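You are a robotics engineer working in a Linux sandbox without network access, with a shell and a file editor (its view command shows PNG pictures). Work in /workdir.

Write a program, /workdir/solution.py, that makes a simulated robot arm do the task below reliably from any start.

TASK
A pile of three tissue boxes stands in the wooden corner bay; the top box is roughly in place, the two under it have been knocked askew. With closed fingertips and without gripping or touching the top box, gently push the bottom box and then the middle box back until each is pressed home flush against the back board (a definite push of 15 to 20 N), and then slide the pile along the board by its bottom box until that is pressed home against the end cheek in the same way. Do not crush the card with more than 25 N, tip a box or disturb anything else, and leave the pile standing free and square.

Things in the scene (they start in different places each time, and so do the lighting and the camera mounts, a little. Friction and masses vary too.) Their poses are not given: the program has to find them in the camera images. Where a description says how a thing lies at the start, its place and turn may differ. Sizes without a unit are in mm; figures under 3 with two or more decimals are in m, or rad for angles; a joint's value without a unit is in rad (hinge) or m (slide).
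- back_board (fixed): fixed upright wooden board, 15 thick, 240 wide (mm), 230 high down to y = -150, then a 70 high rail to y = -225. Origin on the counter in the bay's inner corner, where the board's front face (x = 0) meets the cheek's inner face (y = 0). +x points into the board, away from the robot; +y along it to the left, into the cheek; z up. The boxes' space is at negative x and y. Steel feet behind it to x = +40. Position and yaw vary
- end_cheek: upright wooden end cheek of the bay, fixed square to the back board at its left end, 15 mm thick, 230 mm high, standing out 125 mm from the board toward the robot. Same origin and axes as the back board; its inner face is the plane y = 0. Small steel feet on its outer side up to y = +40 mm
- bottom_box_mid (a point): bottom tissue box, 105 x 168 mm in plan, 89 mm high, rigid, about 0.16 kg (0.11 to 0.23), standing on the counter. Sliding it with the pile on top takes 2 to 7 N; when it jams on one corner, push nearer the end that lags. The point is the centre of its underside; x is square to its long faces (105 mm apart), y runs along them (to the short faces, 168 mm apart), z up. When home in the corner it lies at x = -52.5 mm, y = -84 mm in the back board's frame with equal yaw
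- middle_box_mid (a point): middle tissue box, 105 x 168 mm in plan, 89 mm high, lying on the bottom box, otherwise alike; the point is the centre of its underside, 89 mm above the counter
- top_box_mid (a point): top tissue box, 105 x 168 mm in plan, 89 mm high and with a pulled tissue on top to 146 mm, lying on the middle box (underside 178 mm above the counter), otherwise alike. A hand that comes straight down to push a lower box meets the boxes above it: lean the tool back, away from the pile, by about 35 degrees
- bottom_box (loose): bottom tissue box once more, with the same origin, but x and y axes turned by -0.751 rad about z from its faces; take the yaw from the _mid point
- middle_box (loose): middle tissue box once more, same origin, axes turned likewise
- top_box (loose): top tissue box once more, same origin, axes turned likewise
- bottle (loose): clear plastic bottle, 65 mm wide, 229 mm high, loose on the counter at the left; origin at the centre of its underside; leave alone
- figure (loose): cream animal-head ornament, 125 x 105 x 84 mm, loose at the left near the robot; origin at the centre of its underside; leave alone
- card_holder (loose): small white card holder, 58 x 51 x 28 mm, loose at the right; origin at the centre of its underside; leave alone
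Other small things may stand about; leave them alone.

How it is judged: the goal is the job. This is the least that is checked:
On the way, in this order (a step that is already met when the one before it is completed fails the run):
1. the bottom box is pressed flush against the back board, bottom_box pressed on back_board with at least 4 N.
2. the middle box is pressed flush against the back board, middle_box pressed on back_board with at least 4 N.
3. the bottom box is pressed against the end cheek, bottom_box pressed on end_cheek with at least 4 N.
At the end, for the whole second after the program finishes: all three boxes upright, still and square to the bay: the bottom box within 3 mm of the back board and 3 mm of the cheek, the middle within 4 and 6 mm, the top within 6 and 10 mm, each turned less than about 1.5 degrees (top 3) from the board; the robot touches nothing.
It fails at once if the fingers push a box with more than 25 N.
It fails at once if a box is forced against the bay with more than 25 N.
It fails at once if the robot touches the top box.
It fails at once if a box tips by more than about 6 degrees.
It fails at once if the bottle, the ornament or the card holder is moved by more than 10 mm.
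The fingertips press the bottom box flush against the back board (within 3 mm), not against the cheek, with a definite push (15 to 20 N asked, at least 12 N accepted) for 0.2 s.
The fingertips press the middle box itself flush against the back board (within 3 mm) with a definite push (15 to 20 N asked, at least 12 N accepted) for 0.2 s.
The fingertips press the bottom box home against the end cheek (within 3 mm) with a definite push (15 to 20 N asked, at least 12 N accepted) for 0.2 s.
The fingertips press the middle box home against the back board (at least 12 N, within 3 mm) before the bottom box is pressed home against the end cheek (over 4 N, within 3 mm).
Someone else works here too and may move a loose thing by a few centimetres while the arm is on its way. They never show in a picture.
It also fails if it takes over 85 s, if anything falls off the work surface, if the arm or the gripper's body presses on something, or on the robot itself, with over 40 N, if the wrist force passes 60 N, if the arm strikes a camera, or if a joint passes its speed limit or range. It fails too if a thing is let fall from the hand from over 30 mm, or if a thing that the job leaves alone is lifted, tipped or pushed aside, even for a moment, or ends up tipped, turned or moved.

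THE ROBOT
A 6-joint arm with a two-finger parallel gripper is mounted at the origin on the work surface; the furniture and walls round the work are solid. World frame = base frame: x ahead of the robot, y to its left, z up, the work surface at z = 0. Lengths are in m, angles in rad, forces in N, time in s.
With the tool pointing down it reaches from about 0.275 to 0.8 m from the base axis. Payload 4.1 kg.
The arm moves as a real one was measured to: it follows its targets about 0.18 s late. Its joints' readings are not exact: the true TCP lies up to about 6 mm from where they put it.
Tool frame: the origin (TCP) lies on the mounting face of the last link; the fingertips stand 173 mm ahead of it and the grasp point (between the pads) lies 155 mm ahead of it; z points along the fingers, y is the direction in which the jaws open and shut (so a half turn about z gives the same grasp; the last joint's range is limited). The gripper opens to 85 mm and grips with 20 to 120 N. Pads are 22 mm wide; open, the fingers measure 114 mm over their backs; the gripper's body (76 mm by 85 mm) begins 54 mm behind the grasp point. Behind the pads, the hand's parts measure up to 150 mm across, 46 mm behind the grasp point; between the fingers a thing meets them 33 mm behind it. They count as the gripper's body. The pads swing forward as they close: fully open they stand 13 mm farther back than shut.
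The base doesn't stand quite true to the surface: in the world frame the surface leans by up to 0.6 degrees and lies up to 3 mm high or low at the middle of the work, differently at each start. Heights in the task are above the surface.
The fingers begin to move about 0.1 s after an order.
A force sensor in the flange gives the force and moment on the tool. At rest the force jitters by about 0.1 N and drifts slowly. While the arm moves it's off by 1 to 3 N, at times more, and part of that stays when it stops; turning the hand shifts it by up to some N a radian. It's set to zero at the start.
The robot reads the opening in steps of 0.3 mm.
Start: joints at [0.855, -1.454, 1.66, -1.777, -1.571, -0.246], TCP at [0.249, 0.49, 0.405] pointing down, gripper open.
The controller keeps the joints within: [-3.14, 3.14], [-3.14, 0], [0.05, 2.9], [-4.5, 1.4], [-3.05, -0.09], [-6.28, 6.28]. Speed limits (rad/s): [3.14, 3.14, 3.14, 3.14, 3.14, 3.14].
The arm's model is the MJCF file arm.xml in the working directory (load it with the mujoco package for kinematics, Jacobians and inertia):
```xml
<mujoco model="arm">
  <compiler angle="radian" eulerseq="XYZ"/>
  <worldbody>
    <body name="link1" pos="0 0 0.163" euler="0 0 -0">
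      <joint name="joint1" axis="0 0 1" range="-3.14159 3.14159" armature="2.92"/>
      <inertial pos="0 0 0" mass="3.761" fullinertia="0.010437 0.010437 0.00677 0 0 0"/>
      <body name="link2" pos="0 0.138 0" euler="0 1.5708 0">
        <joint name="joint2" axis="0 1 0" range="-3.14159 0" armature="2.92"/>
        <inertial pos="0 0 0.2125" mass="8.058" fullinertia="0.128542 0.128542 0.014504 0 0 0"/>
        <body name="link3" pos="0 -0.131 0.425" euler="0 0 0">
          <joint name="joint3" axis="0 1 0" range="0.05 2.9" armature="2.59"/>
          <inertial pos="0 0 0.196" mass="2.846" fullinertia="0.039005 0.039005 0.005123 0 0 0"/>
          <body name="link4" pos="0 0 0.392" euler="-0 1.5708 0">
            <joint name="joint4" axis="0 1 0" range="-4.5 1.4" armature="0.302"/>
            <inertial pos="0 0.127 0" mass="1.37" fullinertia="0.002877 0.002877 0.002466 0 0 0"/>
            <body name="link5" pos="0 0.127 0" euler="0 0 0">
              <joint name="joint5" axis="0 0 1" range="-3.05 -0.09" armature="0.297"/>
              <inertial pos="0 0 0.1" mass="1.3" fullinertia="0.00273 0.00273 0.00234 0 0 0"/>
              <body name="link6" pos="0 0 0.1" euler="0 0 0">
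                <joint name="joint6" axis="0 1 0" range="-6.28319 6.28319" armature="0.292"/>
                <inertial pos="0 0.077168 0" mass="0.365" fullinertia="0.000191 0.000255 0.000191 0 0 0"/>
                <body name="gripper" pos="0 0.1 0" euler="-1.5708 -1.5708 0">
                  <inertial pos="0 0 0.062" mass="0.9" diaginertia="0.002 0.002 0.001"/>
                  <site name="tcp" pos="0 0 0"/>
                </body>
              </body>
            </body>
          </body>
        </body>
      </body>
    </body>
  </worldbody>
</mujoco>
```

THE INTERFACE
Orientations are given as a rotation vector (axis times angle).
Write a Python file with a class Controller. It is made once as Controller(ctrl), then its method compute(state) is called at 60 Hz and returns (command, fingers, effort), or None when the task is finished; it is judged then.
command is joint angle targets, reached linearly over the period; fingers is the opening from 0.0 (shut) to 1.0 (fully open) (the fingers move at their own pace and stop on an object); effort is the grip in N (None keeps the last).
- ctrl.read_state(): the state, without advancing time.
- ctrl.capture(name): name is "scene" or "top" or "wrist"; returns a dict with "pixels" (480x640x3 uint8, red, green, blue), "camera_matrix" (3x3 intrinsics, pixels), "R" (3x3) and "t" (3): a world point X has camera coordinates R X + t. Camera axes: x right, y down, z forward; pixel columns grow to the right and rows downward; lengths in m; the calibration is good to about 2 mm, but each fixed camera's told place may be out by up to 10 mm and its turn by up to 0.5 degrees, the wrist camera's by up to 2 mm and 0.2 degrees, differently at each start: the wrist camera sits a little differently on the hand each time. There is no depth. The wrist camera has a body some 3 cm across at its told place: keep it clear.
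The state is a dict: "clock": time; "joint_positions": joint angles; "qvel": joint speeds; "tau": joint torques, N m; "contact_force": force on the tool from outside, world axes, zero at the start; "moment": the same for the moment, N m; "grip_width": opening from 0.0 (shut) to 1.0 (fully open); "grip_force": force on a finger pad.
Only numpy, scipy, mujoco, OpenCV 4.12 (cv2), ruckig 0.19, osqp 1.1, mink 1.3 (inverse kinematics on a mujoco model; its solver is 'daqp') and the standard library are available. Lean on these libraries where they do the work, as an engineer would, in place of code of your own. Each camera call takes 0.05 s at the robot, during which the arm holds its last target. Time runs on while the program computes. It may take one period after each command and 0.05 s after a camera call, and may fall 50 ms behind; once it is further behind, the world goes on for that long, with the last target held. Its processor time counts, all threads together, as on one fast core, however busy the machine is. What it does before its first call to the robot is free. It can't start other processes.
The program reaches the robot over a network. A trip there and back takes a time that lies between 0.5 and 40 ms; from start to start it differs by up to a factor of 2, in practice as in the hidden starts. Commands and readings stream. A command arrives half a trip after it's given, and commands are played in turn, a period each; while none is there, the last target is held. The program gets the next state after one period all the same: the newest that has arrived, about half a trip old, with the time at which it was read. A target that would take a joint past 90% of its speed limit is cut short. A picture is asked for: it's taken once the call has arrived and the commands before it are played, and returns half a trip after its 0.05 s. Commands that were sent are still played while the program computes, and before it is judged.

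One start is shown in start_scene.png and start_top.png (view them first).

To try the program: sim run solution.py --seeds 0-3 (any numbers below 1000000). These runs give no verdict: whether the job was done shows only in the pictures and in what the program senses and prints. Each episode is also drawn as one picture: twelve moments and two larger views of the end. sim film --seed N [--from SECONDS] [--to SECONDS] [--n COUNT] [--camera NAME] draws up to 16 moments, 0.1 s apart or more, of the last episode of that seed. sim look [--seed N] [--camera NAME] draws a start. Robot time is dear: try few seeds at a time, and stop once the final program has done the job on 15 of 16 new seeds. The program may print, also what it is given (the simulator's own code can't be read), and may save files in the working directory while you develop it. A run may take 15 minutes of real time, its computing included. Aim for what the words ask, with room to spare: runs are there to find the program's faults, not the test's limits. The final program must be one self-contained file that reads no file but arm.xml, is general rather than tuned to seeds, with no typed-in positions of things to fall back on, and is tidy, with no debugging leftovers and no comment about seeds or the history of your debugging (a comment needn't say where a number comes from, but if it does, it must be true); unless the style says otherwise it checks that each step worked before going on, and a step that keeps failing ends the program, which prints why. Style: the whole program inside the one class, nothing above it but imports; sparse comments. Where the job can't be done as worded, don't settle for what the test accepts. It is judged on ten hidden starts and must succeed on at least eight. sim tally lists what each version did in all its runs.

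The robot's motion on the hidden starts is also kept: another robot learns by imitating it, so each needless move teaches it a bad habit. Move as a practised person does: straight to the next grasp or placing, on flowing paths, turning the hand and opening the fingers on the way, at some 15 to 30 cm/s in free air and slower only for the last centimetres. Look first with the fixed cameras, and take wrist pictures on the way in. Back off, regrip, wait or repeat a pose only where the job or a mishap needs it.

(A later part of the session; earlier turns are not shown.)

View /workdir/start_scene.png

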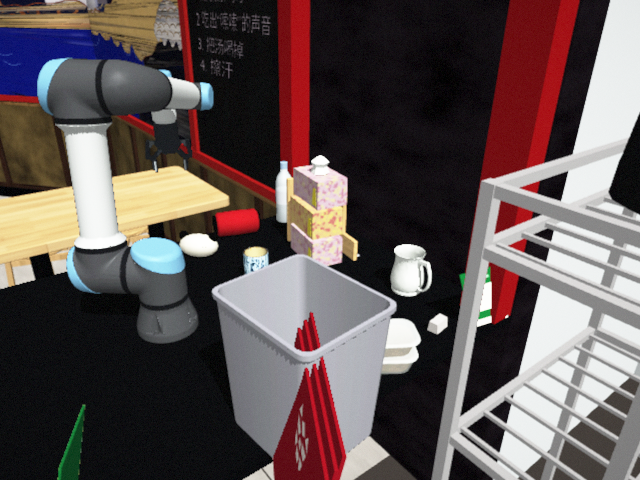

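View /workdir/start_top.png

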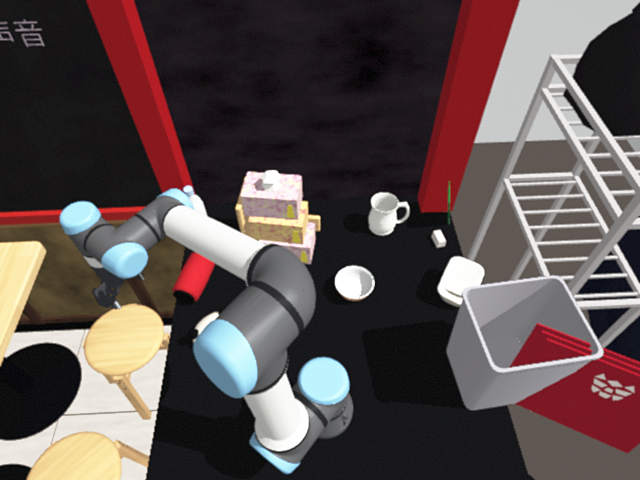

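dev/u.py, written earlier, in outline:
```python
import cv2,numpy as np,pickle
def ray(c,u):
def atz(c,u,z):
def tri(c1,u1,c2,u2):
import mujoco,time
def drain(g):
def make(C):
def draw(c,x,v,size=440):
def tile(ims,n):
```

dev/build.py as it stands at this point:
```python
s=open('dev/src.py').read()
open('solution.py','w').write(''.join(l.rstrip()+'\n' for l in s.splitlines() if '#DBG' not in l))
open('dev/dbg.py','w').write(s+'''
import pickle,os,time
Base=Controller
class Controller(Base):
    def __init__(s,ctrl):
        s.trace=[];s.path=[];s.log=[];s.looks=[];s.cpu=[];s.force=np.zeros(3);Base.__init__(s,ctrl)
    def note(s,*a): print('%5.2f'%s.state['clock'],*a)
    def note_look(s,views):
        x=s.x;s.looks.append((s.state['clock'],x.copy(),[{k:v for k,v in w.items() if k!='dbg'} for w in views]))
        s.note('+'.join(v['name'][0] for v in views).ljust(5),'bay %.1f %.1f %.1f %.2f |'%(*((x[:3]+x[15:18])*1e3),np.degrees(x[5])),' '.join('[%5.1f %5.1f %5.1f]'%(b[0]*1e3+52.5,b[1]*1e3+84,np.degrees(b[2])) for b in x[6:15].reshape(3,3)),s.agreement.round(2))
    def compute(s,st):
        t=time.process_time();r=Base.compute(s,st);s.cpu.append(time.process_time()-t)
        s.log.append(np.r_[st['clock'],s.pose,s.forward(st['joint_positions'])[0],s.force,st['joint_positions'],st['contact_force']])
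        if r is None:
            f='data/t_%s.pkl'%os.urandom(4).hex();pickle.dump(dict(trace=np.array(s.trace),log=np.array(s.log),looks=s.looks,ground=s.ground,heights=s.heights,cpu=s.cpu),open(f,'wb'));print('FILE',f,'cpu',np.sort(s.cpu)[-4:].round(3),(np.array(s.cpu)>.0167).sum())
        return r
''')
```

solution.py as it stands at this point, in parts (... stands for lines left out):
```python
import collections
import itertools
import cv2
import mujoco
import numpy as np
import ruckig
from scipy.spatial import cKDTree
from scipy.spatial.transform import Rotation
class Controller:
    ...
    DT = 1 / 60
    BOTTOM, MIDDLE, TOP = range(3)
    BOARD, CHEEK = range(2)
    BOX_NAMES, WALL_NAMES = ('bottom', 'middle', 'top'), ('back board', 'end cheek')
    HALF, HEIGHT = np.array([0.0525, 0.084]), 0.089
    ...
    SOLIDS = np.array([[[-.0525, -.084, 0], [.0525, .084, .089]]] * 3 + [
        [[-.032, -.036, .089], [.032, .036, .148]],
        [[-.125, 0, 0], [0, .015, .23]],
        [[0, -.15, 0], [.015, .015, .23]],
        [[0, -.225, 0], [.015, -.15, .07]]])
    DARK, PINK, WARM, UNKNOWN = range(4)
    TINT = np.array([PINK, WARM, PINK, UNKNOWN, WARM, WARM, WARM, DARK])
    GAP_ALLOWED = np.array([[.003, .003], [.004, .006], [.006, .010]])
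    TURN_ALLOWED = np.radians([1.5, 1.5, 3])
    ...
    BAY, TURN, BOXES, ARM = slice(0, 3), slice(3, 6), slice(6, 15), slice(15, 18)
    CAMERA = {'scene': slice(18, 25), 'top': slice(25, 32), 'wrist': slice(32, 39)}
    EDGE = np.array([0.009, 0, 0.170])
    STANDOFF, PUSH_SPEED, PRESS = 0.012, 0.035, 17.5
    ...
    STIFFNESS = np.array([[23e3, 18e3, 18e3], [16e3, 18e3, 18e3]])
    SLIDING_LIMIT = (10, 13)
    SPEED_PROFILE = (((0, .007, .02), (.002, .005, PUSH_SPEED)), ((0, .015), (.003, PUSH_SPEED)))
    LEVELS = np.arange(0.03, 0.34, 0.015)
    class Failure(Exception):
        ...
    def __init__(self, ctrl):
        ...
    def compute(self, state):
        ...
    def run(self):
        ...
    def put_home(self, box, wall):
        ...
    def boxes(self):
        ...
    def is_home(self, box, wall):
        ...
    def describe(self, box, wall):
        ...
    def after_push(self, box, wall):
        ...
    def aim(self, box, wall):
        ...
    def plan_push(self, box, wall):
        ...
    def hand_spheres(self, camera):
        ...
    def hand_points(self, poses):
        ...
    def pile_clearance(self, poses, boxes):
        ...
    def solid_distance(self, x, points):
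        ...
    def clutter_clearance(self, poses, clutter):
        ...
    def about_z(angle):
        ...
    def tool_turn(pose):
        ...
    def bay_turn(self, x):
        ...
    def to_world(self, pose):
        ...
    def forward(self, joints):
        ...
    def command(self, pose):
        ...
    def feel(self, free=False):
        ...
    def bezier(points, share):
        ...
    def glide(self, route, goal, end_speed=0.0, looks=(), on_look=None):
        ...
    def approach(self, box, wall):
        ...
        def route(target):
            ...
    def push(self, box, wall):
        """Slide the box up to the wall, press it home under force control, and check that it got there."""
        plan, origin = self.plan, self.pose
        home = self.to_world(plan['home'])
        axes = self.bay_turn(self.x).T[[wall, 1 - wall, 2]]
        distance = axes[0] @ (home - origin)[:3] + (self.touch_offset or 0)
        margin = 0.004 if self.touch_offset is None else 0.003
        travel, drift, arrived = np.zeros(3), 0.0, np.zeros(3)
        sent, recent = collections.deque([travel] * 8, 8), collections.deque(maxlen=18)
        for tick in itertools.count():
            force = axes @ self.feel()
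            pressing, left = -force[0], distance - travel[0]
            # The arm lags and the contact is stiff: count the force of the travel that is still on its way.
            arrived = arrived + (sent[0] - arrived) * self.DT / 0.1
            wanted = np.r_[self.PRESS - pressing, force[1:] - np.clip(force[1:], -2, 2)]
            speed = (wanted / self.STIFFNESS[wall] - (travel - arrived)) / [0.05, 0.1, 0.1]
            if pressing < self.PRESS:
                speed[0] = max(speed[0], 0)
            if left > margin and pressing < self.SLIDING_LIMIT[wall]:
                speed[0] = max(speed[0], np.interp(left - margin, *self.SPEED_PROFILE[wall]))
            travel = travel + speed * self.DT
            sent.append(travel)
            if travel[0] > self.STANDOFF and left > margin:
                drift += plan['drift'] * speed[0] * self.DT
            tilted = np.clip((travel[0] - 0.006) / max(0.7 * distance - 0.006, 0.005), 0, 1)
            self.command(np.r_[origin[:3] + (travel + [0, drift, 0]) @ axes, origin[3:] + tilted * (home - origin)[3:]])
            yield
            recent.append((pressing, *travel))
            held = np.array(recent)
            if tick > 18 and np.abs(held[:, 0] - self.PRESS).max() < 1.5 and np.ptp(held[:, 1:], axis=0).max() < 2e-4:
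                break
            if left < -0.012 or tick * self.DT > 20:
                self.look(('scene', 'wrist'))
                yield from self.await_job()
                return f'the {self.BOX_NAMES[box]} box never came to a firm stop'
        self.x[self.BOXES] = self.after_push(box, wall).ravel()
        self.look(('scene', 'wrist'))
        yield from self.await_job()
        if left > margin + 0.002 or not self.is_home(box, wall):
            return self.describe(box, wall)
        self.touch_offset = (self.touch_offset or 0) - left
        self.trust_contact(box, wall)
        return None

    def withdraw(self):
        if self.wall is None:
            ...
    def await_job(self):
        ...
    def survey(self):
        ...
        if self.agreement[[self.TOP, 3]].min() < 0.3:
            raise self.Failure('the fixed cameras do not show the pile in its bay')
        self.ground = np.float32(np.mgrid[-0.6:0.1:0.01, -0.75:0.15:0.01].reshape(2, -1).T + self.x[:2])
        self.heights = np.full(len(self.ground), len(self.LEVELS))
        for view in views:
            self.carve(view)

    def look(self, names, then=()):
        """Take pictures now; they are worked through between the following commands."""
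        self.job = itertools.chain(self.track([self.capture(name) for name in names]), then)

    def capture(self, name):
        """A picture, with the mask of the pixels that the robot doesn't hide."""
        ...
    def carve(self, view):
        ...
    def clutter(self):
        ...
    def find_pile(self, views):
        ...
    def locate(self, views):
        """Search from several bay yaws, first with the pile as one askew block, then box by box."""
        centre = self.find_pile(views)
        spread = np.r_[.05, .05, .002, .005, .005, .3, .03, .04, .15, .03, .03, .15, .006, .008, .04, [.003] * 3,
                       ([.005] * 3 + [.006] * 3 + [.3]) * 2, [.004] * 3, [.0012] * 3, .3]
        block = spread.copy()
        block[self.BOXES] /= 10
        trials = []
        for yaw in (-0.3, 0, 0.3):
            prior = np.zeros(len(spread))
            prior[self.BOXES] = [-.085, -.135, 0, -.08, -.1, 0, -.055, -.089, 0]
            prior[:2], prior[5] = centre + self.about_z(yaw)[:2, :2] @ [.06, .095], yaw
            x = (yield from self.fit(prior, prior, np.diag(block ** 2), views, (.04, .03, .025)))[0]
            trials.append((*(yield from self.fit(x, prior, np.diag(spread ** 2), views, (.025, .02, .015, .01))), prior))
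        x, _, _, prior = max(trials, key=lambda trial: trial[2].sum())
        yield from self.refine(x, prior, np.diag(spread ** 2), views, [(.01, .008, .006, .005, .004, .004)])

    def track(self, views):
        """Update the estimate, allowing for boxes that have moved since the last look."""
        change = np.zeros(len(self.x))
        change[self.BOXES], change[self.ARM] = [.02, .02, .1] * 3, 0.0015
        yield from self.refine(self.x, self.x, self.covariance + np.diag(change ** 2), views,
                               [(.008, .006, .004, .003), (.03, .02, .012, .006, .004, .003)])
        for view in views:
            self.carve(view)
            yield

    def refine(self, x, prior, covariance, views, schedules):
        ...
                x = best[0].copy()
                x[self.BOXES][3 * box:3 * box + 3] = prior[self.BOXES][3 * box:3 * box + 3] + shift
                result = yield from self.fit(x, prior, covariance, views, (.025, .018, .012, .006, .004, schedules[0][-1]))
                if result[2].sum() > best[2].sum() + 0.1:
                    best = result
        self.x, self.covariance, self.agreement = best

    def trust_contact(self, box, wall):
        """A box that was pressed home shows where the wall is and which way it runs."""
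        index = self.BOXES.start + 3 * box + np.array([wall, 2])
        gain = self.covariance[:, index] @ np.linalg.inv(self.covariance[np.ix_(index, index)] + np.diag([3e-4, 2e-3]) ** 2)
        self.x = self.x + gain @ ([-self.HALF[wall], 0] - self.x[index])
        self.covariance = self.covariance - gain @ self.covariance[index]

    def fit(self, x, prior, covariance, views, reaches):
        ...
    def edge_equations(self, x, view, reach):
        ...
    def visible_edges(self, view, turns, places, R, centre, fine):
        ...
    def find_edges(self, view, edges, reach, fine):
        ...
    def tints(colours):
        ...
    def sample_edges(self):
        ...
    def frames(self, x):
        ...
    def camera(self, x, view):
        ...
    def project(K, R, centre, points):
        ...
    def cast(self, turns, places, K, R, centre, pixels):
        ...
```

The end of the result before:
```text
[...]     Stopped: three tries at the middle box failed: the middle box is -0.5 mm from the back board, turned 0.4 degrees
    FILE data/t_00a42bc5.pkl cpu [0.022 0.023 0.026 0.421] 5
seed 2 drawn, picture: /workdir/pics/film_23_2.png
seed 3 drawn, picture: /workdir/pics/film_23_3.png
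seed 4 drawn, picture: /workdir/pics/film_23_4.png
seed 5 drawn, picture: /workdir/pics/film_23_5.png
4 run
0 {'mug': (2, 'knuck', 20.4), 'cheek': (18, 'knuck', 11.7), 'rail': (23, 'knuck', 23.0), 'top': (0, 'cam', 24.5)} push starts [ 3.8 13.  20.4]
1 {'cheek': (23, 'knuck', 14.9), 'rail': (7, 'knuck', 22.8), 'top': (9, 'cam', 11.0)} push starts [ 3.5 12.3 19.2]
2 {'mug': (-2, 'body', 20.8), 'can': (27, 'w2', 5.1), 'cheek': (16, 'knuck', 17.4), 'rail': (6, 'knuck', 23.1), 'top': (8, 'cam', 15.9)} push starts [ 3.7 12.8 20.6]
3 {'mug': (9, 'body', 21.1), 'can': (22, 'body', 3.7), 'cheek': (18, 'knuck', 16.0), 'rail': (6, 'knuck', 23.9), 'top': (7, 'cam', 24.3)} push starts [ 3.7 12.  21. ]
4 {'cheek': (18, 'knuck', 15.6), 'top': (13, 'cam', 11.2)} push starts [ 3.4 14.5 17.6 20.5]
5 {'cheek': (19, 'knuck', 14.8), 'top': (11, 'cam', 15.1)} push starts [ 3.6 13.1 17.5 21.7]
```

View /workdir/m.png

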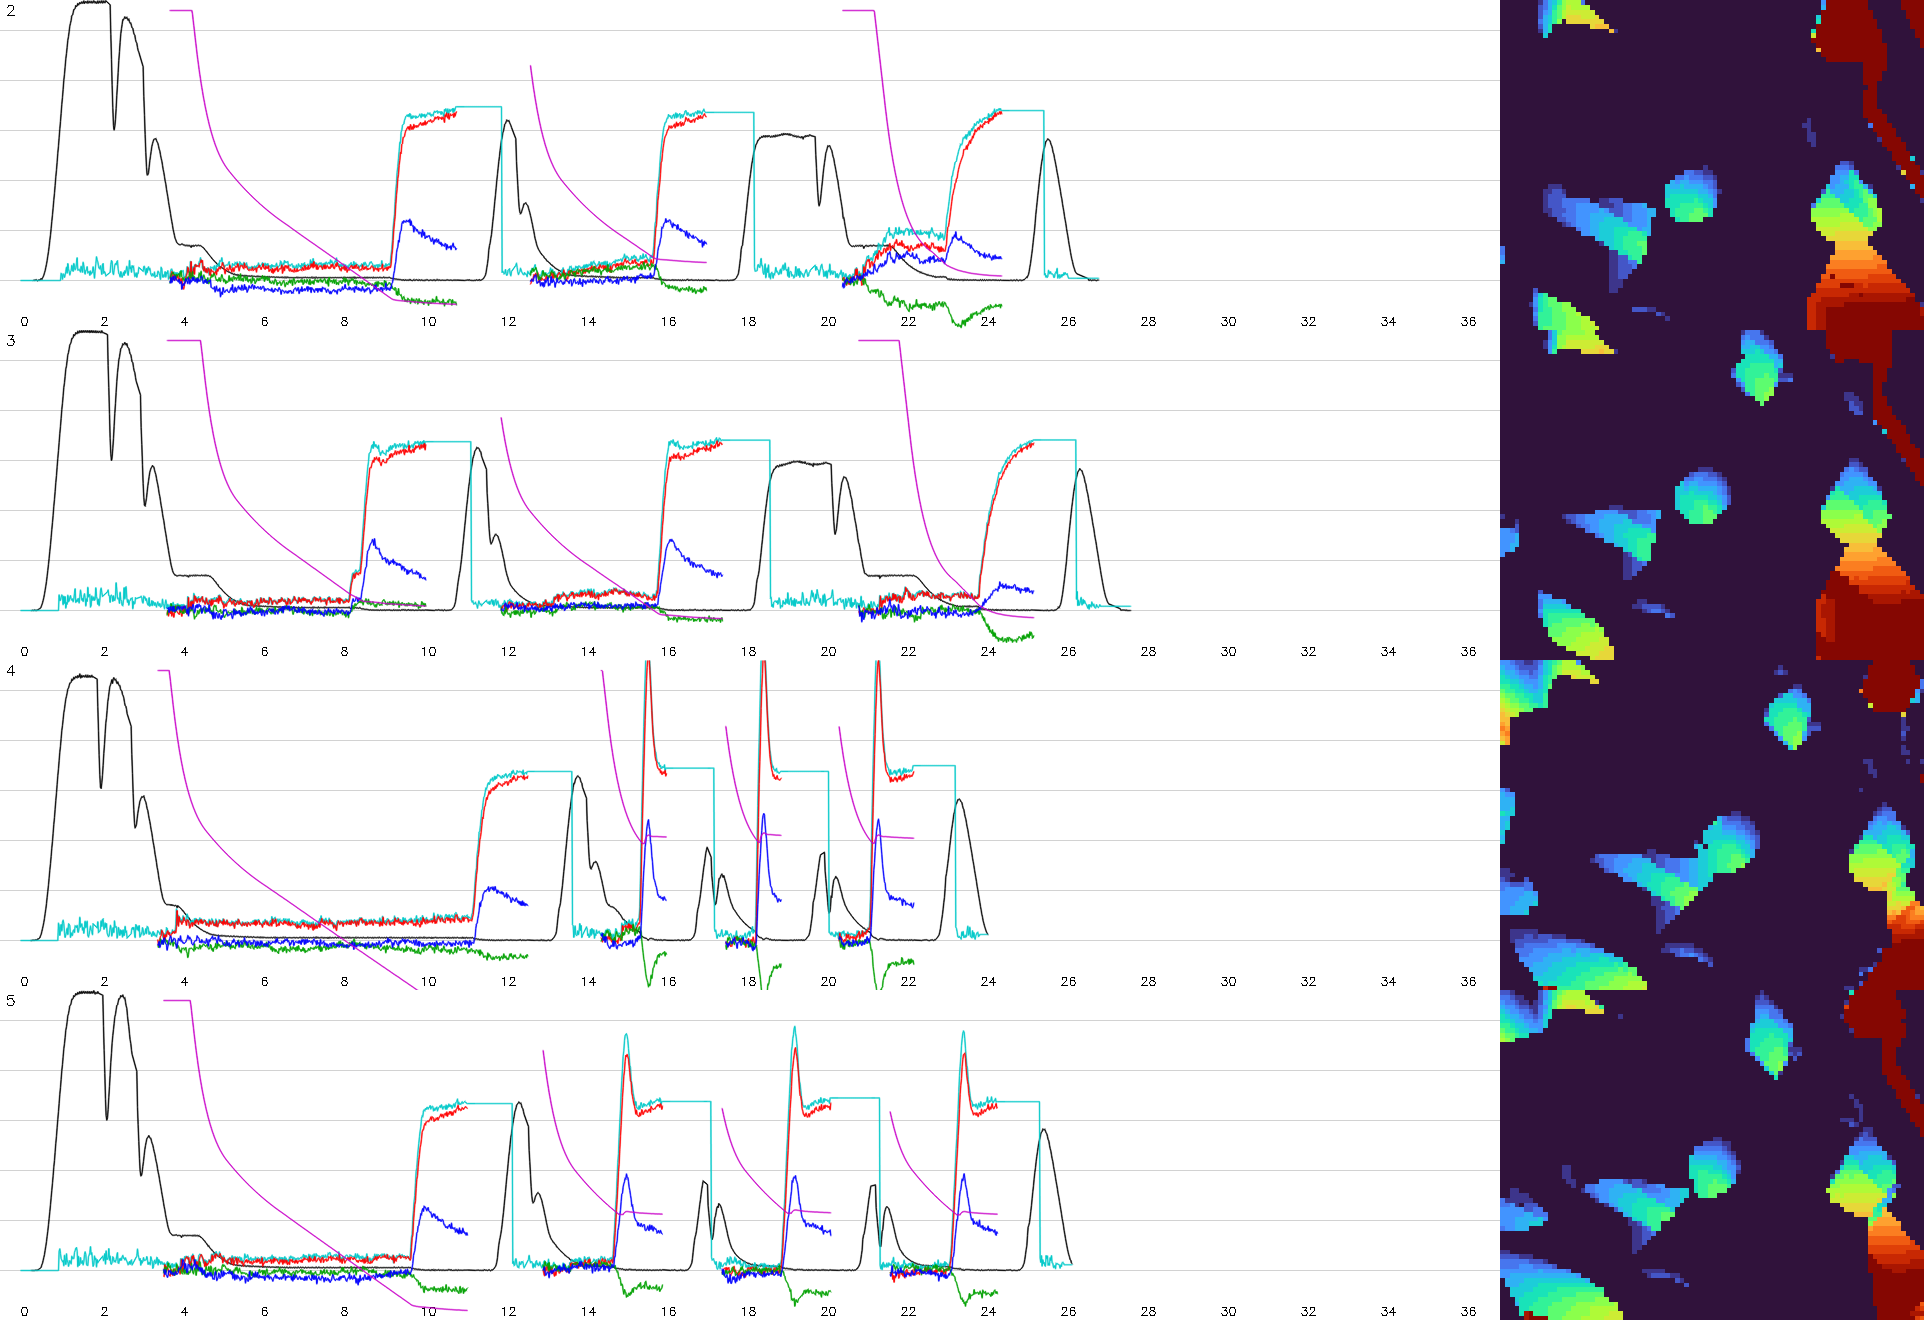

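```bash
cd /workdir; python - <<'E'
s=open('dev/src.py').read()
a=s.index("    def track(");b=s.index("    def trust_contact")
s=s[:a]+'''    def track(self, views, pushed):
        """Update the estimate: first with the boxes where they are expected, then allowing that they have moved."""
        still, moved = np.zeros((2, len(self.x)))
        still[self.BOXES] = np.array([.0008, .0008, .006] * 3) * (6 if pushed else 1)
        moved[self.BOXES] = [.02, .02, .1] * 3
        still[self.ARM] = moved[self.ARM] = 0.0015
        unsure = self.covariance[0, 0] + self.covariance[15, 15] + 2 * self.covariance[0, 15] > 0.004 ** 2
        reaches = (.035, .025) * int(unsure) + (.015, .01, .006, .004, .003)
        best = yield from self.fit(self.x, self.x, self.covariance + np.diag(still ** 2), views, reaches)
        yield from self.refine(best, self.x, self.covariance + np.diag(moved ** 2), views)
        for view in views:
            self.carve(view)
            yield

    def refine(self, best, prior, covariance, views):
        """Adopt a fit, unless a wider search, or one from other poses of a poorly matched box, is clearly better."""
        shifts = ((0, 0, -.15), (0, 0, .15), (-.025, -.025, 0), (.025, .025, 0), (-.025, .025, 0), (.025, -.025, 0))
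        for box, shift in [(None, None), *itertools.product((self.BOTTOM, self.MIDDLE), shifts)]:
            x = best[0].copy()
            if box is not None:
                if best[2][box] > 0.45:
                    continue
                x[self.BOXES].reshape(3, 3)[box] = prior[self.BOXES].reshape(3, 3)[box] + shift
            result = yield from self.fit(x, prior, covariance, views, (.03, .02, .012, .006, .004, .003))
            if result[2].sum() > best[2].sum() + 0.12:
                best = result
        self.x, self.covariance, self.agreement = best
        self.note_look(views) #DBG

'''+s[b:]
s=s.replace("        yield from self.refine(x, prior, np.diag(spread ** 2), views, [(.01, .008, .006, .005, .004, .004)])",
"""        best = yield from self.fit(x, prior, np.diag(spread ** 2), views, (.01, .008, .006, .004, .004, .003))
        yield from self.refine(best, prior, np.diag(spread ** 2), views)""")
s=s.replace("([.005] * 3 + [.006] * 3 + [.3]) * 2","([.006] * 3 + [.008] * 3 + [.3]) * 2")
s=s.replace("def look(self, names, then=()):","def look(self, names, pushed=False, then=()):").replace("for name in names]), then)","for name in names], pushed), then)")
s=s.replace("""        self.x[self.BOXES] = self.after_push(box, wall).ravel()
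        self.look(('scene', 'wrist'))
        yield from self.await_job()
        if left > margin + 0.002 or not self.is_home(box, wall):
            return self.describe(box, wall)
        self.touch_offset = (self.touch_offset or 0) - left
        self.trust_contact(box, wall)
        return None
""","""        self.x[self.BOXES] = self.after_push(box, wall).ravel()
        self.look(('scene', 'wrist'), pushed=True)
        yield from self.await_job()
        beyond = axes[0] @ (self.pose - self.to_world(plan['home']))[:3]
        self.note('beyond %.1f' % (beyond * 1e3)) #DBG
        if beyond < -0.006 or not self.is_home(box, wall):
            return self.describe(box, wall)
        self.trust_contact(box, wall)
        self.touch_offset = min(axes[0] @ (self.pose - self.to_world(plan['home']))[:3], 0.002)
        return None
""")
s=s.replace("""                self.look(('scene', 'wrist'))
""","""                self.look(('scene', 'wrist'), pushed=True)
""")
open('dev/src.py','w').write(s)
E
python dev/build.py
cat > dev/replay.py <<'E'
import sys;sys.path.insert(0,'dev')
from u import *
from dbg import Controller
class Ctrl:
    def read_state(s): return dict(clock=0,joint_positions=Q0,contact_force=np.zeros(3))
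ims=[]
for sd in sys.argv[1:]:
    print('seed',sd);D=pickle.load(open(f'data/r{sd}.pkl','rb'));c=Controller(Ctrl());c.carve=lambda v:None;T=D['trace']
    for k,(t,x,V) in enumerate(D['looks']):
        c.state=dict(clock=t);t0=time.process_time()
        if k==0: drain(c.locate(V))
        else:
            p=len(V)==2;row=T[T[:,0]<t][-1] if p else None
            if p: b,w=int(row[1]),int(row[2]);c.x[c.BOXES]=c.after_push(b,w).ravel()
            drain(c.track(V,p))
            if p:
                c.trust_contact(b,w);L=D['log'];pose=L[L[:,0]<t][-1,1:7]
                print('      beyond %.1f'%(1e3*((c.bay_turn(c.x).T@(pose[:3]-c.x[:3]-c.x[15:18]))[w]+2*c.HALF[w])))
            if V[-1]['name']=='wrist' and k<6: ims.append(draw(c,c.x,V[-1],390)[48:342])
cv2.imwrite('m.png',tile(ims,5))
E
python dev/replay.py 0 1 2 3 4 5
```

View /workdir/m.png

```text
seed 0
 0.00 s+t   bay 689.4 118.5 0.3 -14.83 | [-30.4 -45.6   5.7] [-28.9 -13.2  -9.2] [  0.2  -7.7   0.4] [0.6  0.77 0.77 0.83]
 1.97 w     bay 694.1 120.9 0.7 -14.60 | [-30.2 -45.2   5.4] [-28.9 -13.0  -9.4] [  0.3  -7.5   0.3] [0.87 0.5  0.5  0.56]
 2.64 w     bay 691.9 121.8 3.2 -14.62 | [-30.3 -44.7   5.4] [-28.7 -12.6  -9.5] [  0.1  -7.6   0.2] [0.9  0.81 0.89 0.35]
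 3.21 w     bay 692.3 121.2 3.0 -14.64 | [-30.4 -44.2   5.3] [-29.1 -12.6  -9.4] [ -0.4  -7.5   0.2] [0.9  0.8  0.74 0.57]
11.59 s+w   bay 692.0 121.3 2.9 -14.61 | [  0.4 -50.4   0.2] [-11.0 -15.3  -7.7] [ -0.1  -8.4   1.7] [0.7  0.71 0.81 0.78]
      beyond 4.8
12.75 w     bay 692.6 121.6 3.0 -14.52 | [ -0.3 -50.4   0.3] [-12.2 -16.7  -8.0] [ -1.6  -8.5   1.6] [0.89 0.88 0.82 0.8 ]
17.25 s+w   bay 692.0 121.7 3.6 -14.46 | [  0.6 -50.6   0.2] [  0.6 -17.0   0.4] [ -1.6  -9.7   2.3] [0.74 0.78 0.83 0.76]
      beyond 4.5
19.27 w     bay 693.8 119.4 4.3 -14.27 | [  0.2 -50.6  -0.1] [  0.5 -17.1   0.1] [ -1.9  -9.8   2.3] [0.85 0.7  0.84 0.76]
19.98 w     bay 694.2 120.0 4.2 -14.27 | [  0.5 -50.9   0.0] [  0.5 -17.2   0.1] [ -1.9  -9.8   2.2] [0.72 0.88 0.5  0.76]
26.71 s+w   bay 694.6 120.2 3.5 -14.28 | [  0.6   0.4  -0.0] [  0.7   0.5  -0.0] [ -2.8  -0.1  -0.0] [0.82 0.83 0.82 0.67]
      beyond 4.1
28.77 s+t+w bay 694.8 119.6 3.8 -14.27 | [ -0.4  -0.3   0.0] [  0.2  -0.3  -0.3] [ -3.6  -0.0  -0.1] [0.84 0.76 0.73 0.8 ]
seed 1
 0.00 s+t   bay 649.4 269.8 -0.1 2.06 | [-37.6 -58.5  -0.8] [-27.5 -23.1   0.9] [ -0.4  -3.4  -0.0] [0.78 0.73 0.79 0.63]
 1.73 w     bay 656.6 264.0 -0.0 2.10 | [-37.4 -57.7  -1.3] [-27.8 -22.7   0.9] [ -0.5  -3.1  -0.1] [0.83 0.75 0.5  0.65]
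 2.40 w     bay 657.6 262.5 -0.3 1.91 | [-37.2 -57.3  -1.4] [-28.1 -21.5   1.3] [  0.2  -2.6   0.3] [0.76 0.81 0.73 0.58]
 2.97 w     bay 658.5 261.9 -1.1 1.93 | [-37.7 -57.1  -1.4] [-28.8 -21.3   1.2] [ -0.6  -2.5   0.3] [0.76 0.89 0.79 0.67]
10.90 s+w   bay 658.1 261.9 -1.8 1.92 | [  0.6 -56.2   0.5] [ -0.4 -21.0   1.9] [ -0.9  -1.1   1.3] [0.87 0.75 0.72 0.61]
      beyond 3.7
12.03 w     bay 658.3 262.5 -1.8 2.13 | [ -0.1 -56.1   0.1] [ -1.0 -21.1   1.8] [ -1.5  -1.3   1.6] [0.66 0.84 0.78 0.81]
16.02 s+w   bay 658.2 262.5 -1.4 2.17 | [  0.3 -56.1   0.3] [  0.6 -21.8   0.4] [  0.5  -1.1   0.4] [0.82 0.77 0.83 0.74]
      beyond 3.6
18.16 w     bay 658.7 260.1 -1.2 2.26 | [  0.5 -56.2  -0.1] [  0.4 -22.3   0.0] [  0.4  -1.9   0.3] [0.88 0.81 0.68 0.68]
18.80 w     bay 658.4 260.3 -1.7 2.26 | [  0.6 -56.4  -0.0] [  0.6 -22.4   0.1] [  0.4  -1.9   0.3] [0.89 0.84 0.5  0.83]
25.62 s+w   bay 659.1 260.2 -1.8 2.26 | [ -0.3   0.3   0.3] [  0.2   0.1   0.0] [  0.4  -0.0  -0.0] [0.86 0.77 0.5  0.4 ]
      beyond 3.9
27.68 s+t+w bay 658.9 259.8 -2.3 2.28 | [ -0.2  -0.2   0.1] [ -0.4  -0.5  -0.1] [ -0.6  -0.3   0.0] [0.86 0.78 0.81 0.63]
seed 2
 0.00 s+t   bay 690.7 143.2 0.1 -13.43 | [-33.6 -51.8  -8.9] [-34.5 -17.0  -4.9] [ -0.8  -5.3   0.9] [0.62 0.62 0.74 0.79]
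 2.33 w     bay 693.1 134.5 1.0 -13.86 | [-31.8 -48.9  -9.2] [-31.7 -15.4  -6.1] [  1.1  -5.5   0.4] [0.85 0.82 0.76 0.48]
 3.15 w     bay 693.9 134.5 0.1 -13.90 | [-32.1 -49.3  -8.9] [-32.4 -15.4  -6.0] [ -0.1  -5.0   0.5] [0.9  0.85 0.79 0.77]
11.28 s+w   bay 694.8 135.4 -0.5 -13.84 | [  0.9 -41.3   0.8] [ -5.2  -8.0   3.8] [ -1.0  -3.3   2.1] [0.75 0.85 0.78 0.74]
      beyond 1.0
12.47 w     bay 694.6 137.0 -0.2 -13.36 | [  0.2 -41.4   0.3] [ -5.6  -7.8   3.2] [ -6.2   1.2   3.2] [0.91 0.86 0.82 0.82]
17.52 s+w   bay 694.5 137.0 -0.5 -13.30 | [  0.4 -41.6   0.4] [  0.6 -10.2   0.5] [  0.5  -3.8   0.3] [0.77 0.73 0.77 0.82]
      beyond 0.4
19.95 w     bay 696.2 135.6 -1.0 -13.14 | [ -0.0 -42.1   0.2] [  0.3 -10.7   0.0] [  0.1  -3.6   0.1] [0.69 0.78 0.8  0.81]
24.90 s+w   bay 696.4 135.8 -1.2 -13.14 | [ -0.1  -0.1   0.1] [  0.2  -0.4  -0.1] [  1.2  -0.1   0.0] [0.9  0.82 0.76 0.71]
      beyond 0.1
26.94 s+t+w bay 696.2 134.8 -0.9 -13.10 | [ -0.3  -0.8   0.1] [ -0.3  -0.9  -0.0] [  0.2  -0.2   0.4] [0.82 0.7  0.6  0.78]
seed 3
 0.00 s+t   bay 627.1 163.4 -0.4 -3.71 | [-42.2 -58.2  -6.6] [-27.2 -22.1  -0.1] [ -1.3  -4.5  -0.1] [0.58 0.69 0.73 0.86]
 2.26 w     bay 634.7 158.5 1.1 -3.74 | [-42.1 -56.8  -7.7] [-26.8 -21.0   0.0] [ -0.9  -4.2  -0.2] [0.88 0.75 0.69 0.36]
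 3.08 w     bay 635.2 157.3 0.2 -3.87 | [-42.4 -57.3  -7.6] [-27.2 -21.1   0.1] [ -1.4  -4.2  -0.3] [0.93 0.83 0.8  0.76]
10.51 s+w   bay 634.9 158.3 -0.0 -3.84 | [ -0.5 -51.1  -0.2] [ -3.7 -16.1   2.6] [ -1.2  -1.5   0.2] [0.75 0.64 0.7  0.71]
      beyond 0.8
11.73 w     bay 635.4 157.7 -0.0 -4.03 | [ -0.6 -50.4  -0.0] [ -5.0 -15.5   4.9] [ -6.1   1.5   4.7] [0.88 0.83 0.68 0.81]
17.92 s+w   bay 635.3 157.8 -0.6 -4.02 | [ -0.2 -50.5   0.1] [  0.2 -19.1   0.2] [  0.4  -3.6  -0.1] [0.77 0.71 0.73 0.88]
      beyond 0.6
20.35 w     bay 636.6 156.0 -0.4 -4.02 | [  0.1 -50.2  -0.0] [  0.2 -19.5  -0.0] [  0.1  -4.7  -0.1] [0.85 0.84 0.67 0.78]
25.70 s+w   bay 637.2 156.2 -0.9 -4.03 | [  0.1   0.3   0.3] [  0.0   0.4  -0.0] [  0.1   0.0  -0.0] [0.76 0.77 0.5  0.84]
      beyond 0.6
27.74 s+t+w bay 636.8 155.9 -0.9 -4.00 | [ -0.0  -0.8   0.1] [ -0.5  -0.7  -0.3] [ -1.1   0.1   0.2] [0.81 0.72 0.73 0.77]
seed 4
 0.00 s+t   bay 655.2 227.2 -0.0 -13.03 | [-33.1 -59.4  -6.1] [-23.9 -16.5   0.6] [  0.4  -3.7   0.5] [0.73 0.64 0.8  0.77]
 2.00 w     bay 674.3 224.8 1.9 -13.30 | [-32.8 -57.9  -6.5] [-23.2 -15.6   0.2] [  0.5  -2.9   0.5] [0.86 0.84 0.82 0.54]
 2.85 w     bay 674.4 223.2 1.4 -13.38 | [-32.9 -58.4  -6.6] [-23.7 -15.9   0.1] [ -0.0  -2.7   0.4] [0.86 0.79 0.69 0.46]
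13.03 s+w   bay 674.9 223.8 1.1 -13.38 | [  0.5 -53.4   0.6] [ -3.4 -10.7   4.2] [  1.4  -1.4   1.1] [0.83 0.71 0.75 0.58]
      beyond -0.8
14.23 w     bay 675.1 223.8 0.9 -13.12 | [ -0.5 -51.8   0.2] [ -4.5 -10.0   4.5] [ -0.2   0.1   0.3] [0.9  0.85 0.84 0.8 ]
16.50 s+w   bay 675.1 223.7 0.3 -13.16 | [ -0.0 -52.1   0.4] [  0.4 -13.3   0.5] [  0.9  -3.8   0.3] [0.86 0.65 0.86 0.81]
      beyond -1.0
17.35 w     bay 675.2 223.9 -0.1 -13.04 | [ -0.6 -52.1   0.2] [ -0.0 -13.7   0.1] [  0.3  -3.7   0.2] [0.82 0.77 0.86 0.83]
19.37 s+w   bay 675.0 224.0 0.2 -13.04 | [ -0.2 -52.2   0.4] [  0.4 -13.9   0.2] [  0.7  -4.1   0.2] [0.87 0.76 0.85 0.82]
      beyond -1.0
20.18 w     bay 675.0 224.1 -0.2 -12.99 | [ -0.5 -52.4   0.2] [ -0.1 -14.2   0.0] [  0.2  -4.0   0.1] [0.84 0.7  0.85 0.84]
22.68 s+w   bay 675.1 224.1 0.1 -12.99 | [ -0.4 -52.4   0.3] [  0.1 -14.2   0.4] [  0.7  -4.1   0.2] [0.87 0.61 0.86 0.82]
      beyond -1.0
seed 5
 0.00 s+t   bay 649.7 184.0 -0.3 -9.67 | [-41.7 -59.5  -8.7] [-36.7 -12.1  -3.7] [ -0.0  -2.5   0.3] [0.55 0.65 0.6  0.8 ]
 2.44 w     bay 664.0 182.8 0.9 -9.92 | [-42.2 -59.5  -8.9] [-36.4 -12.5  -4.4] [ -0.0  -2.4   0.3] [0.26 0.43 0.76 0.07]
 2.99 w     bay 664.2 181.7 0.9 -10.02 | [-42.4 -59.9  -9.1] [-37.2 -12.7  -4.4] [ -0.5  -2.5   0.4] [0.46 0.69 0.5  0.42]
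11.54 s+w   bay 664.2 183.1 0.1 -9.97 | [ -0.3 -51.5   0.6] [ -4.4  -5.6   4.1] [ -0.4  -2.0   0.9] [0.73 0.75 0.68 0.67]
      beyond -1.3
12.78 w     bay 662.8 182.3 0.6 -9.60 | [ -0.7 -49.6   0.3] [ -4.2  -3.4   3.7] [ -4.0   0.9   3.6] [0.9  0.88 0.76 0.81]
16.42 s+w   bay 662.8 182.2 0.3 -9.57 | [ -0.4 -50.4   0.4] [  0.3  -6.1   0.4] [  0.5  -2.3   0.0] [0.71 0.7  0.73 0.81]
      beyond -1.6
17.26 w     bay 662.8 182.2 -0.4 -9.46 | [ -0.8 -50.2   0.1] [ -0.1  -6.4   0.0] [  0.3  -2.5  -0.1] [0.8  0.76 0.9  0.84]
20.62 s+w   bay 662.7 182.4 -0.1 -9.44 | [ -0.5 -50.5   0.3] [  0.3  -6.6   0.2] [  0.6  -1.9   0.0] [0.73 0.75 0.79 0.84]
      beyond -1.7
21.46 w     bay 662.7 182.5 -0.5 -9.38 | [ -0.8 -50.5   0.1] [ -0.0  -6.8   0.1] [  0.3  -2.3  -0.1] [0.83 0.72 0.89 0.86]
24.79 s+w   bay 662.7 182.4 -0.0 -9.38 | [ -0.5 -50.4   0.2] [  0.3  -6.7   0.2] [  0.4  -2.0   0.0] [0.73 0.75 0.79 0.84]
      beyond -1.8
```

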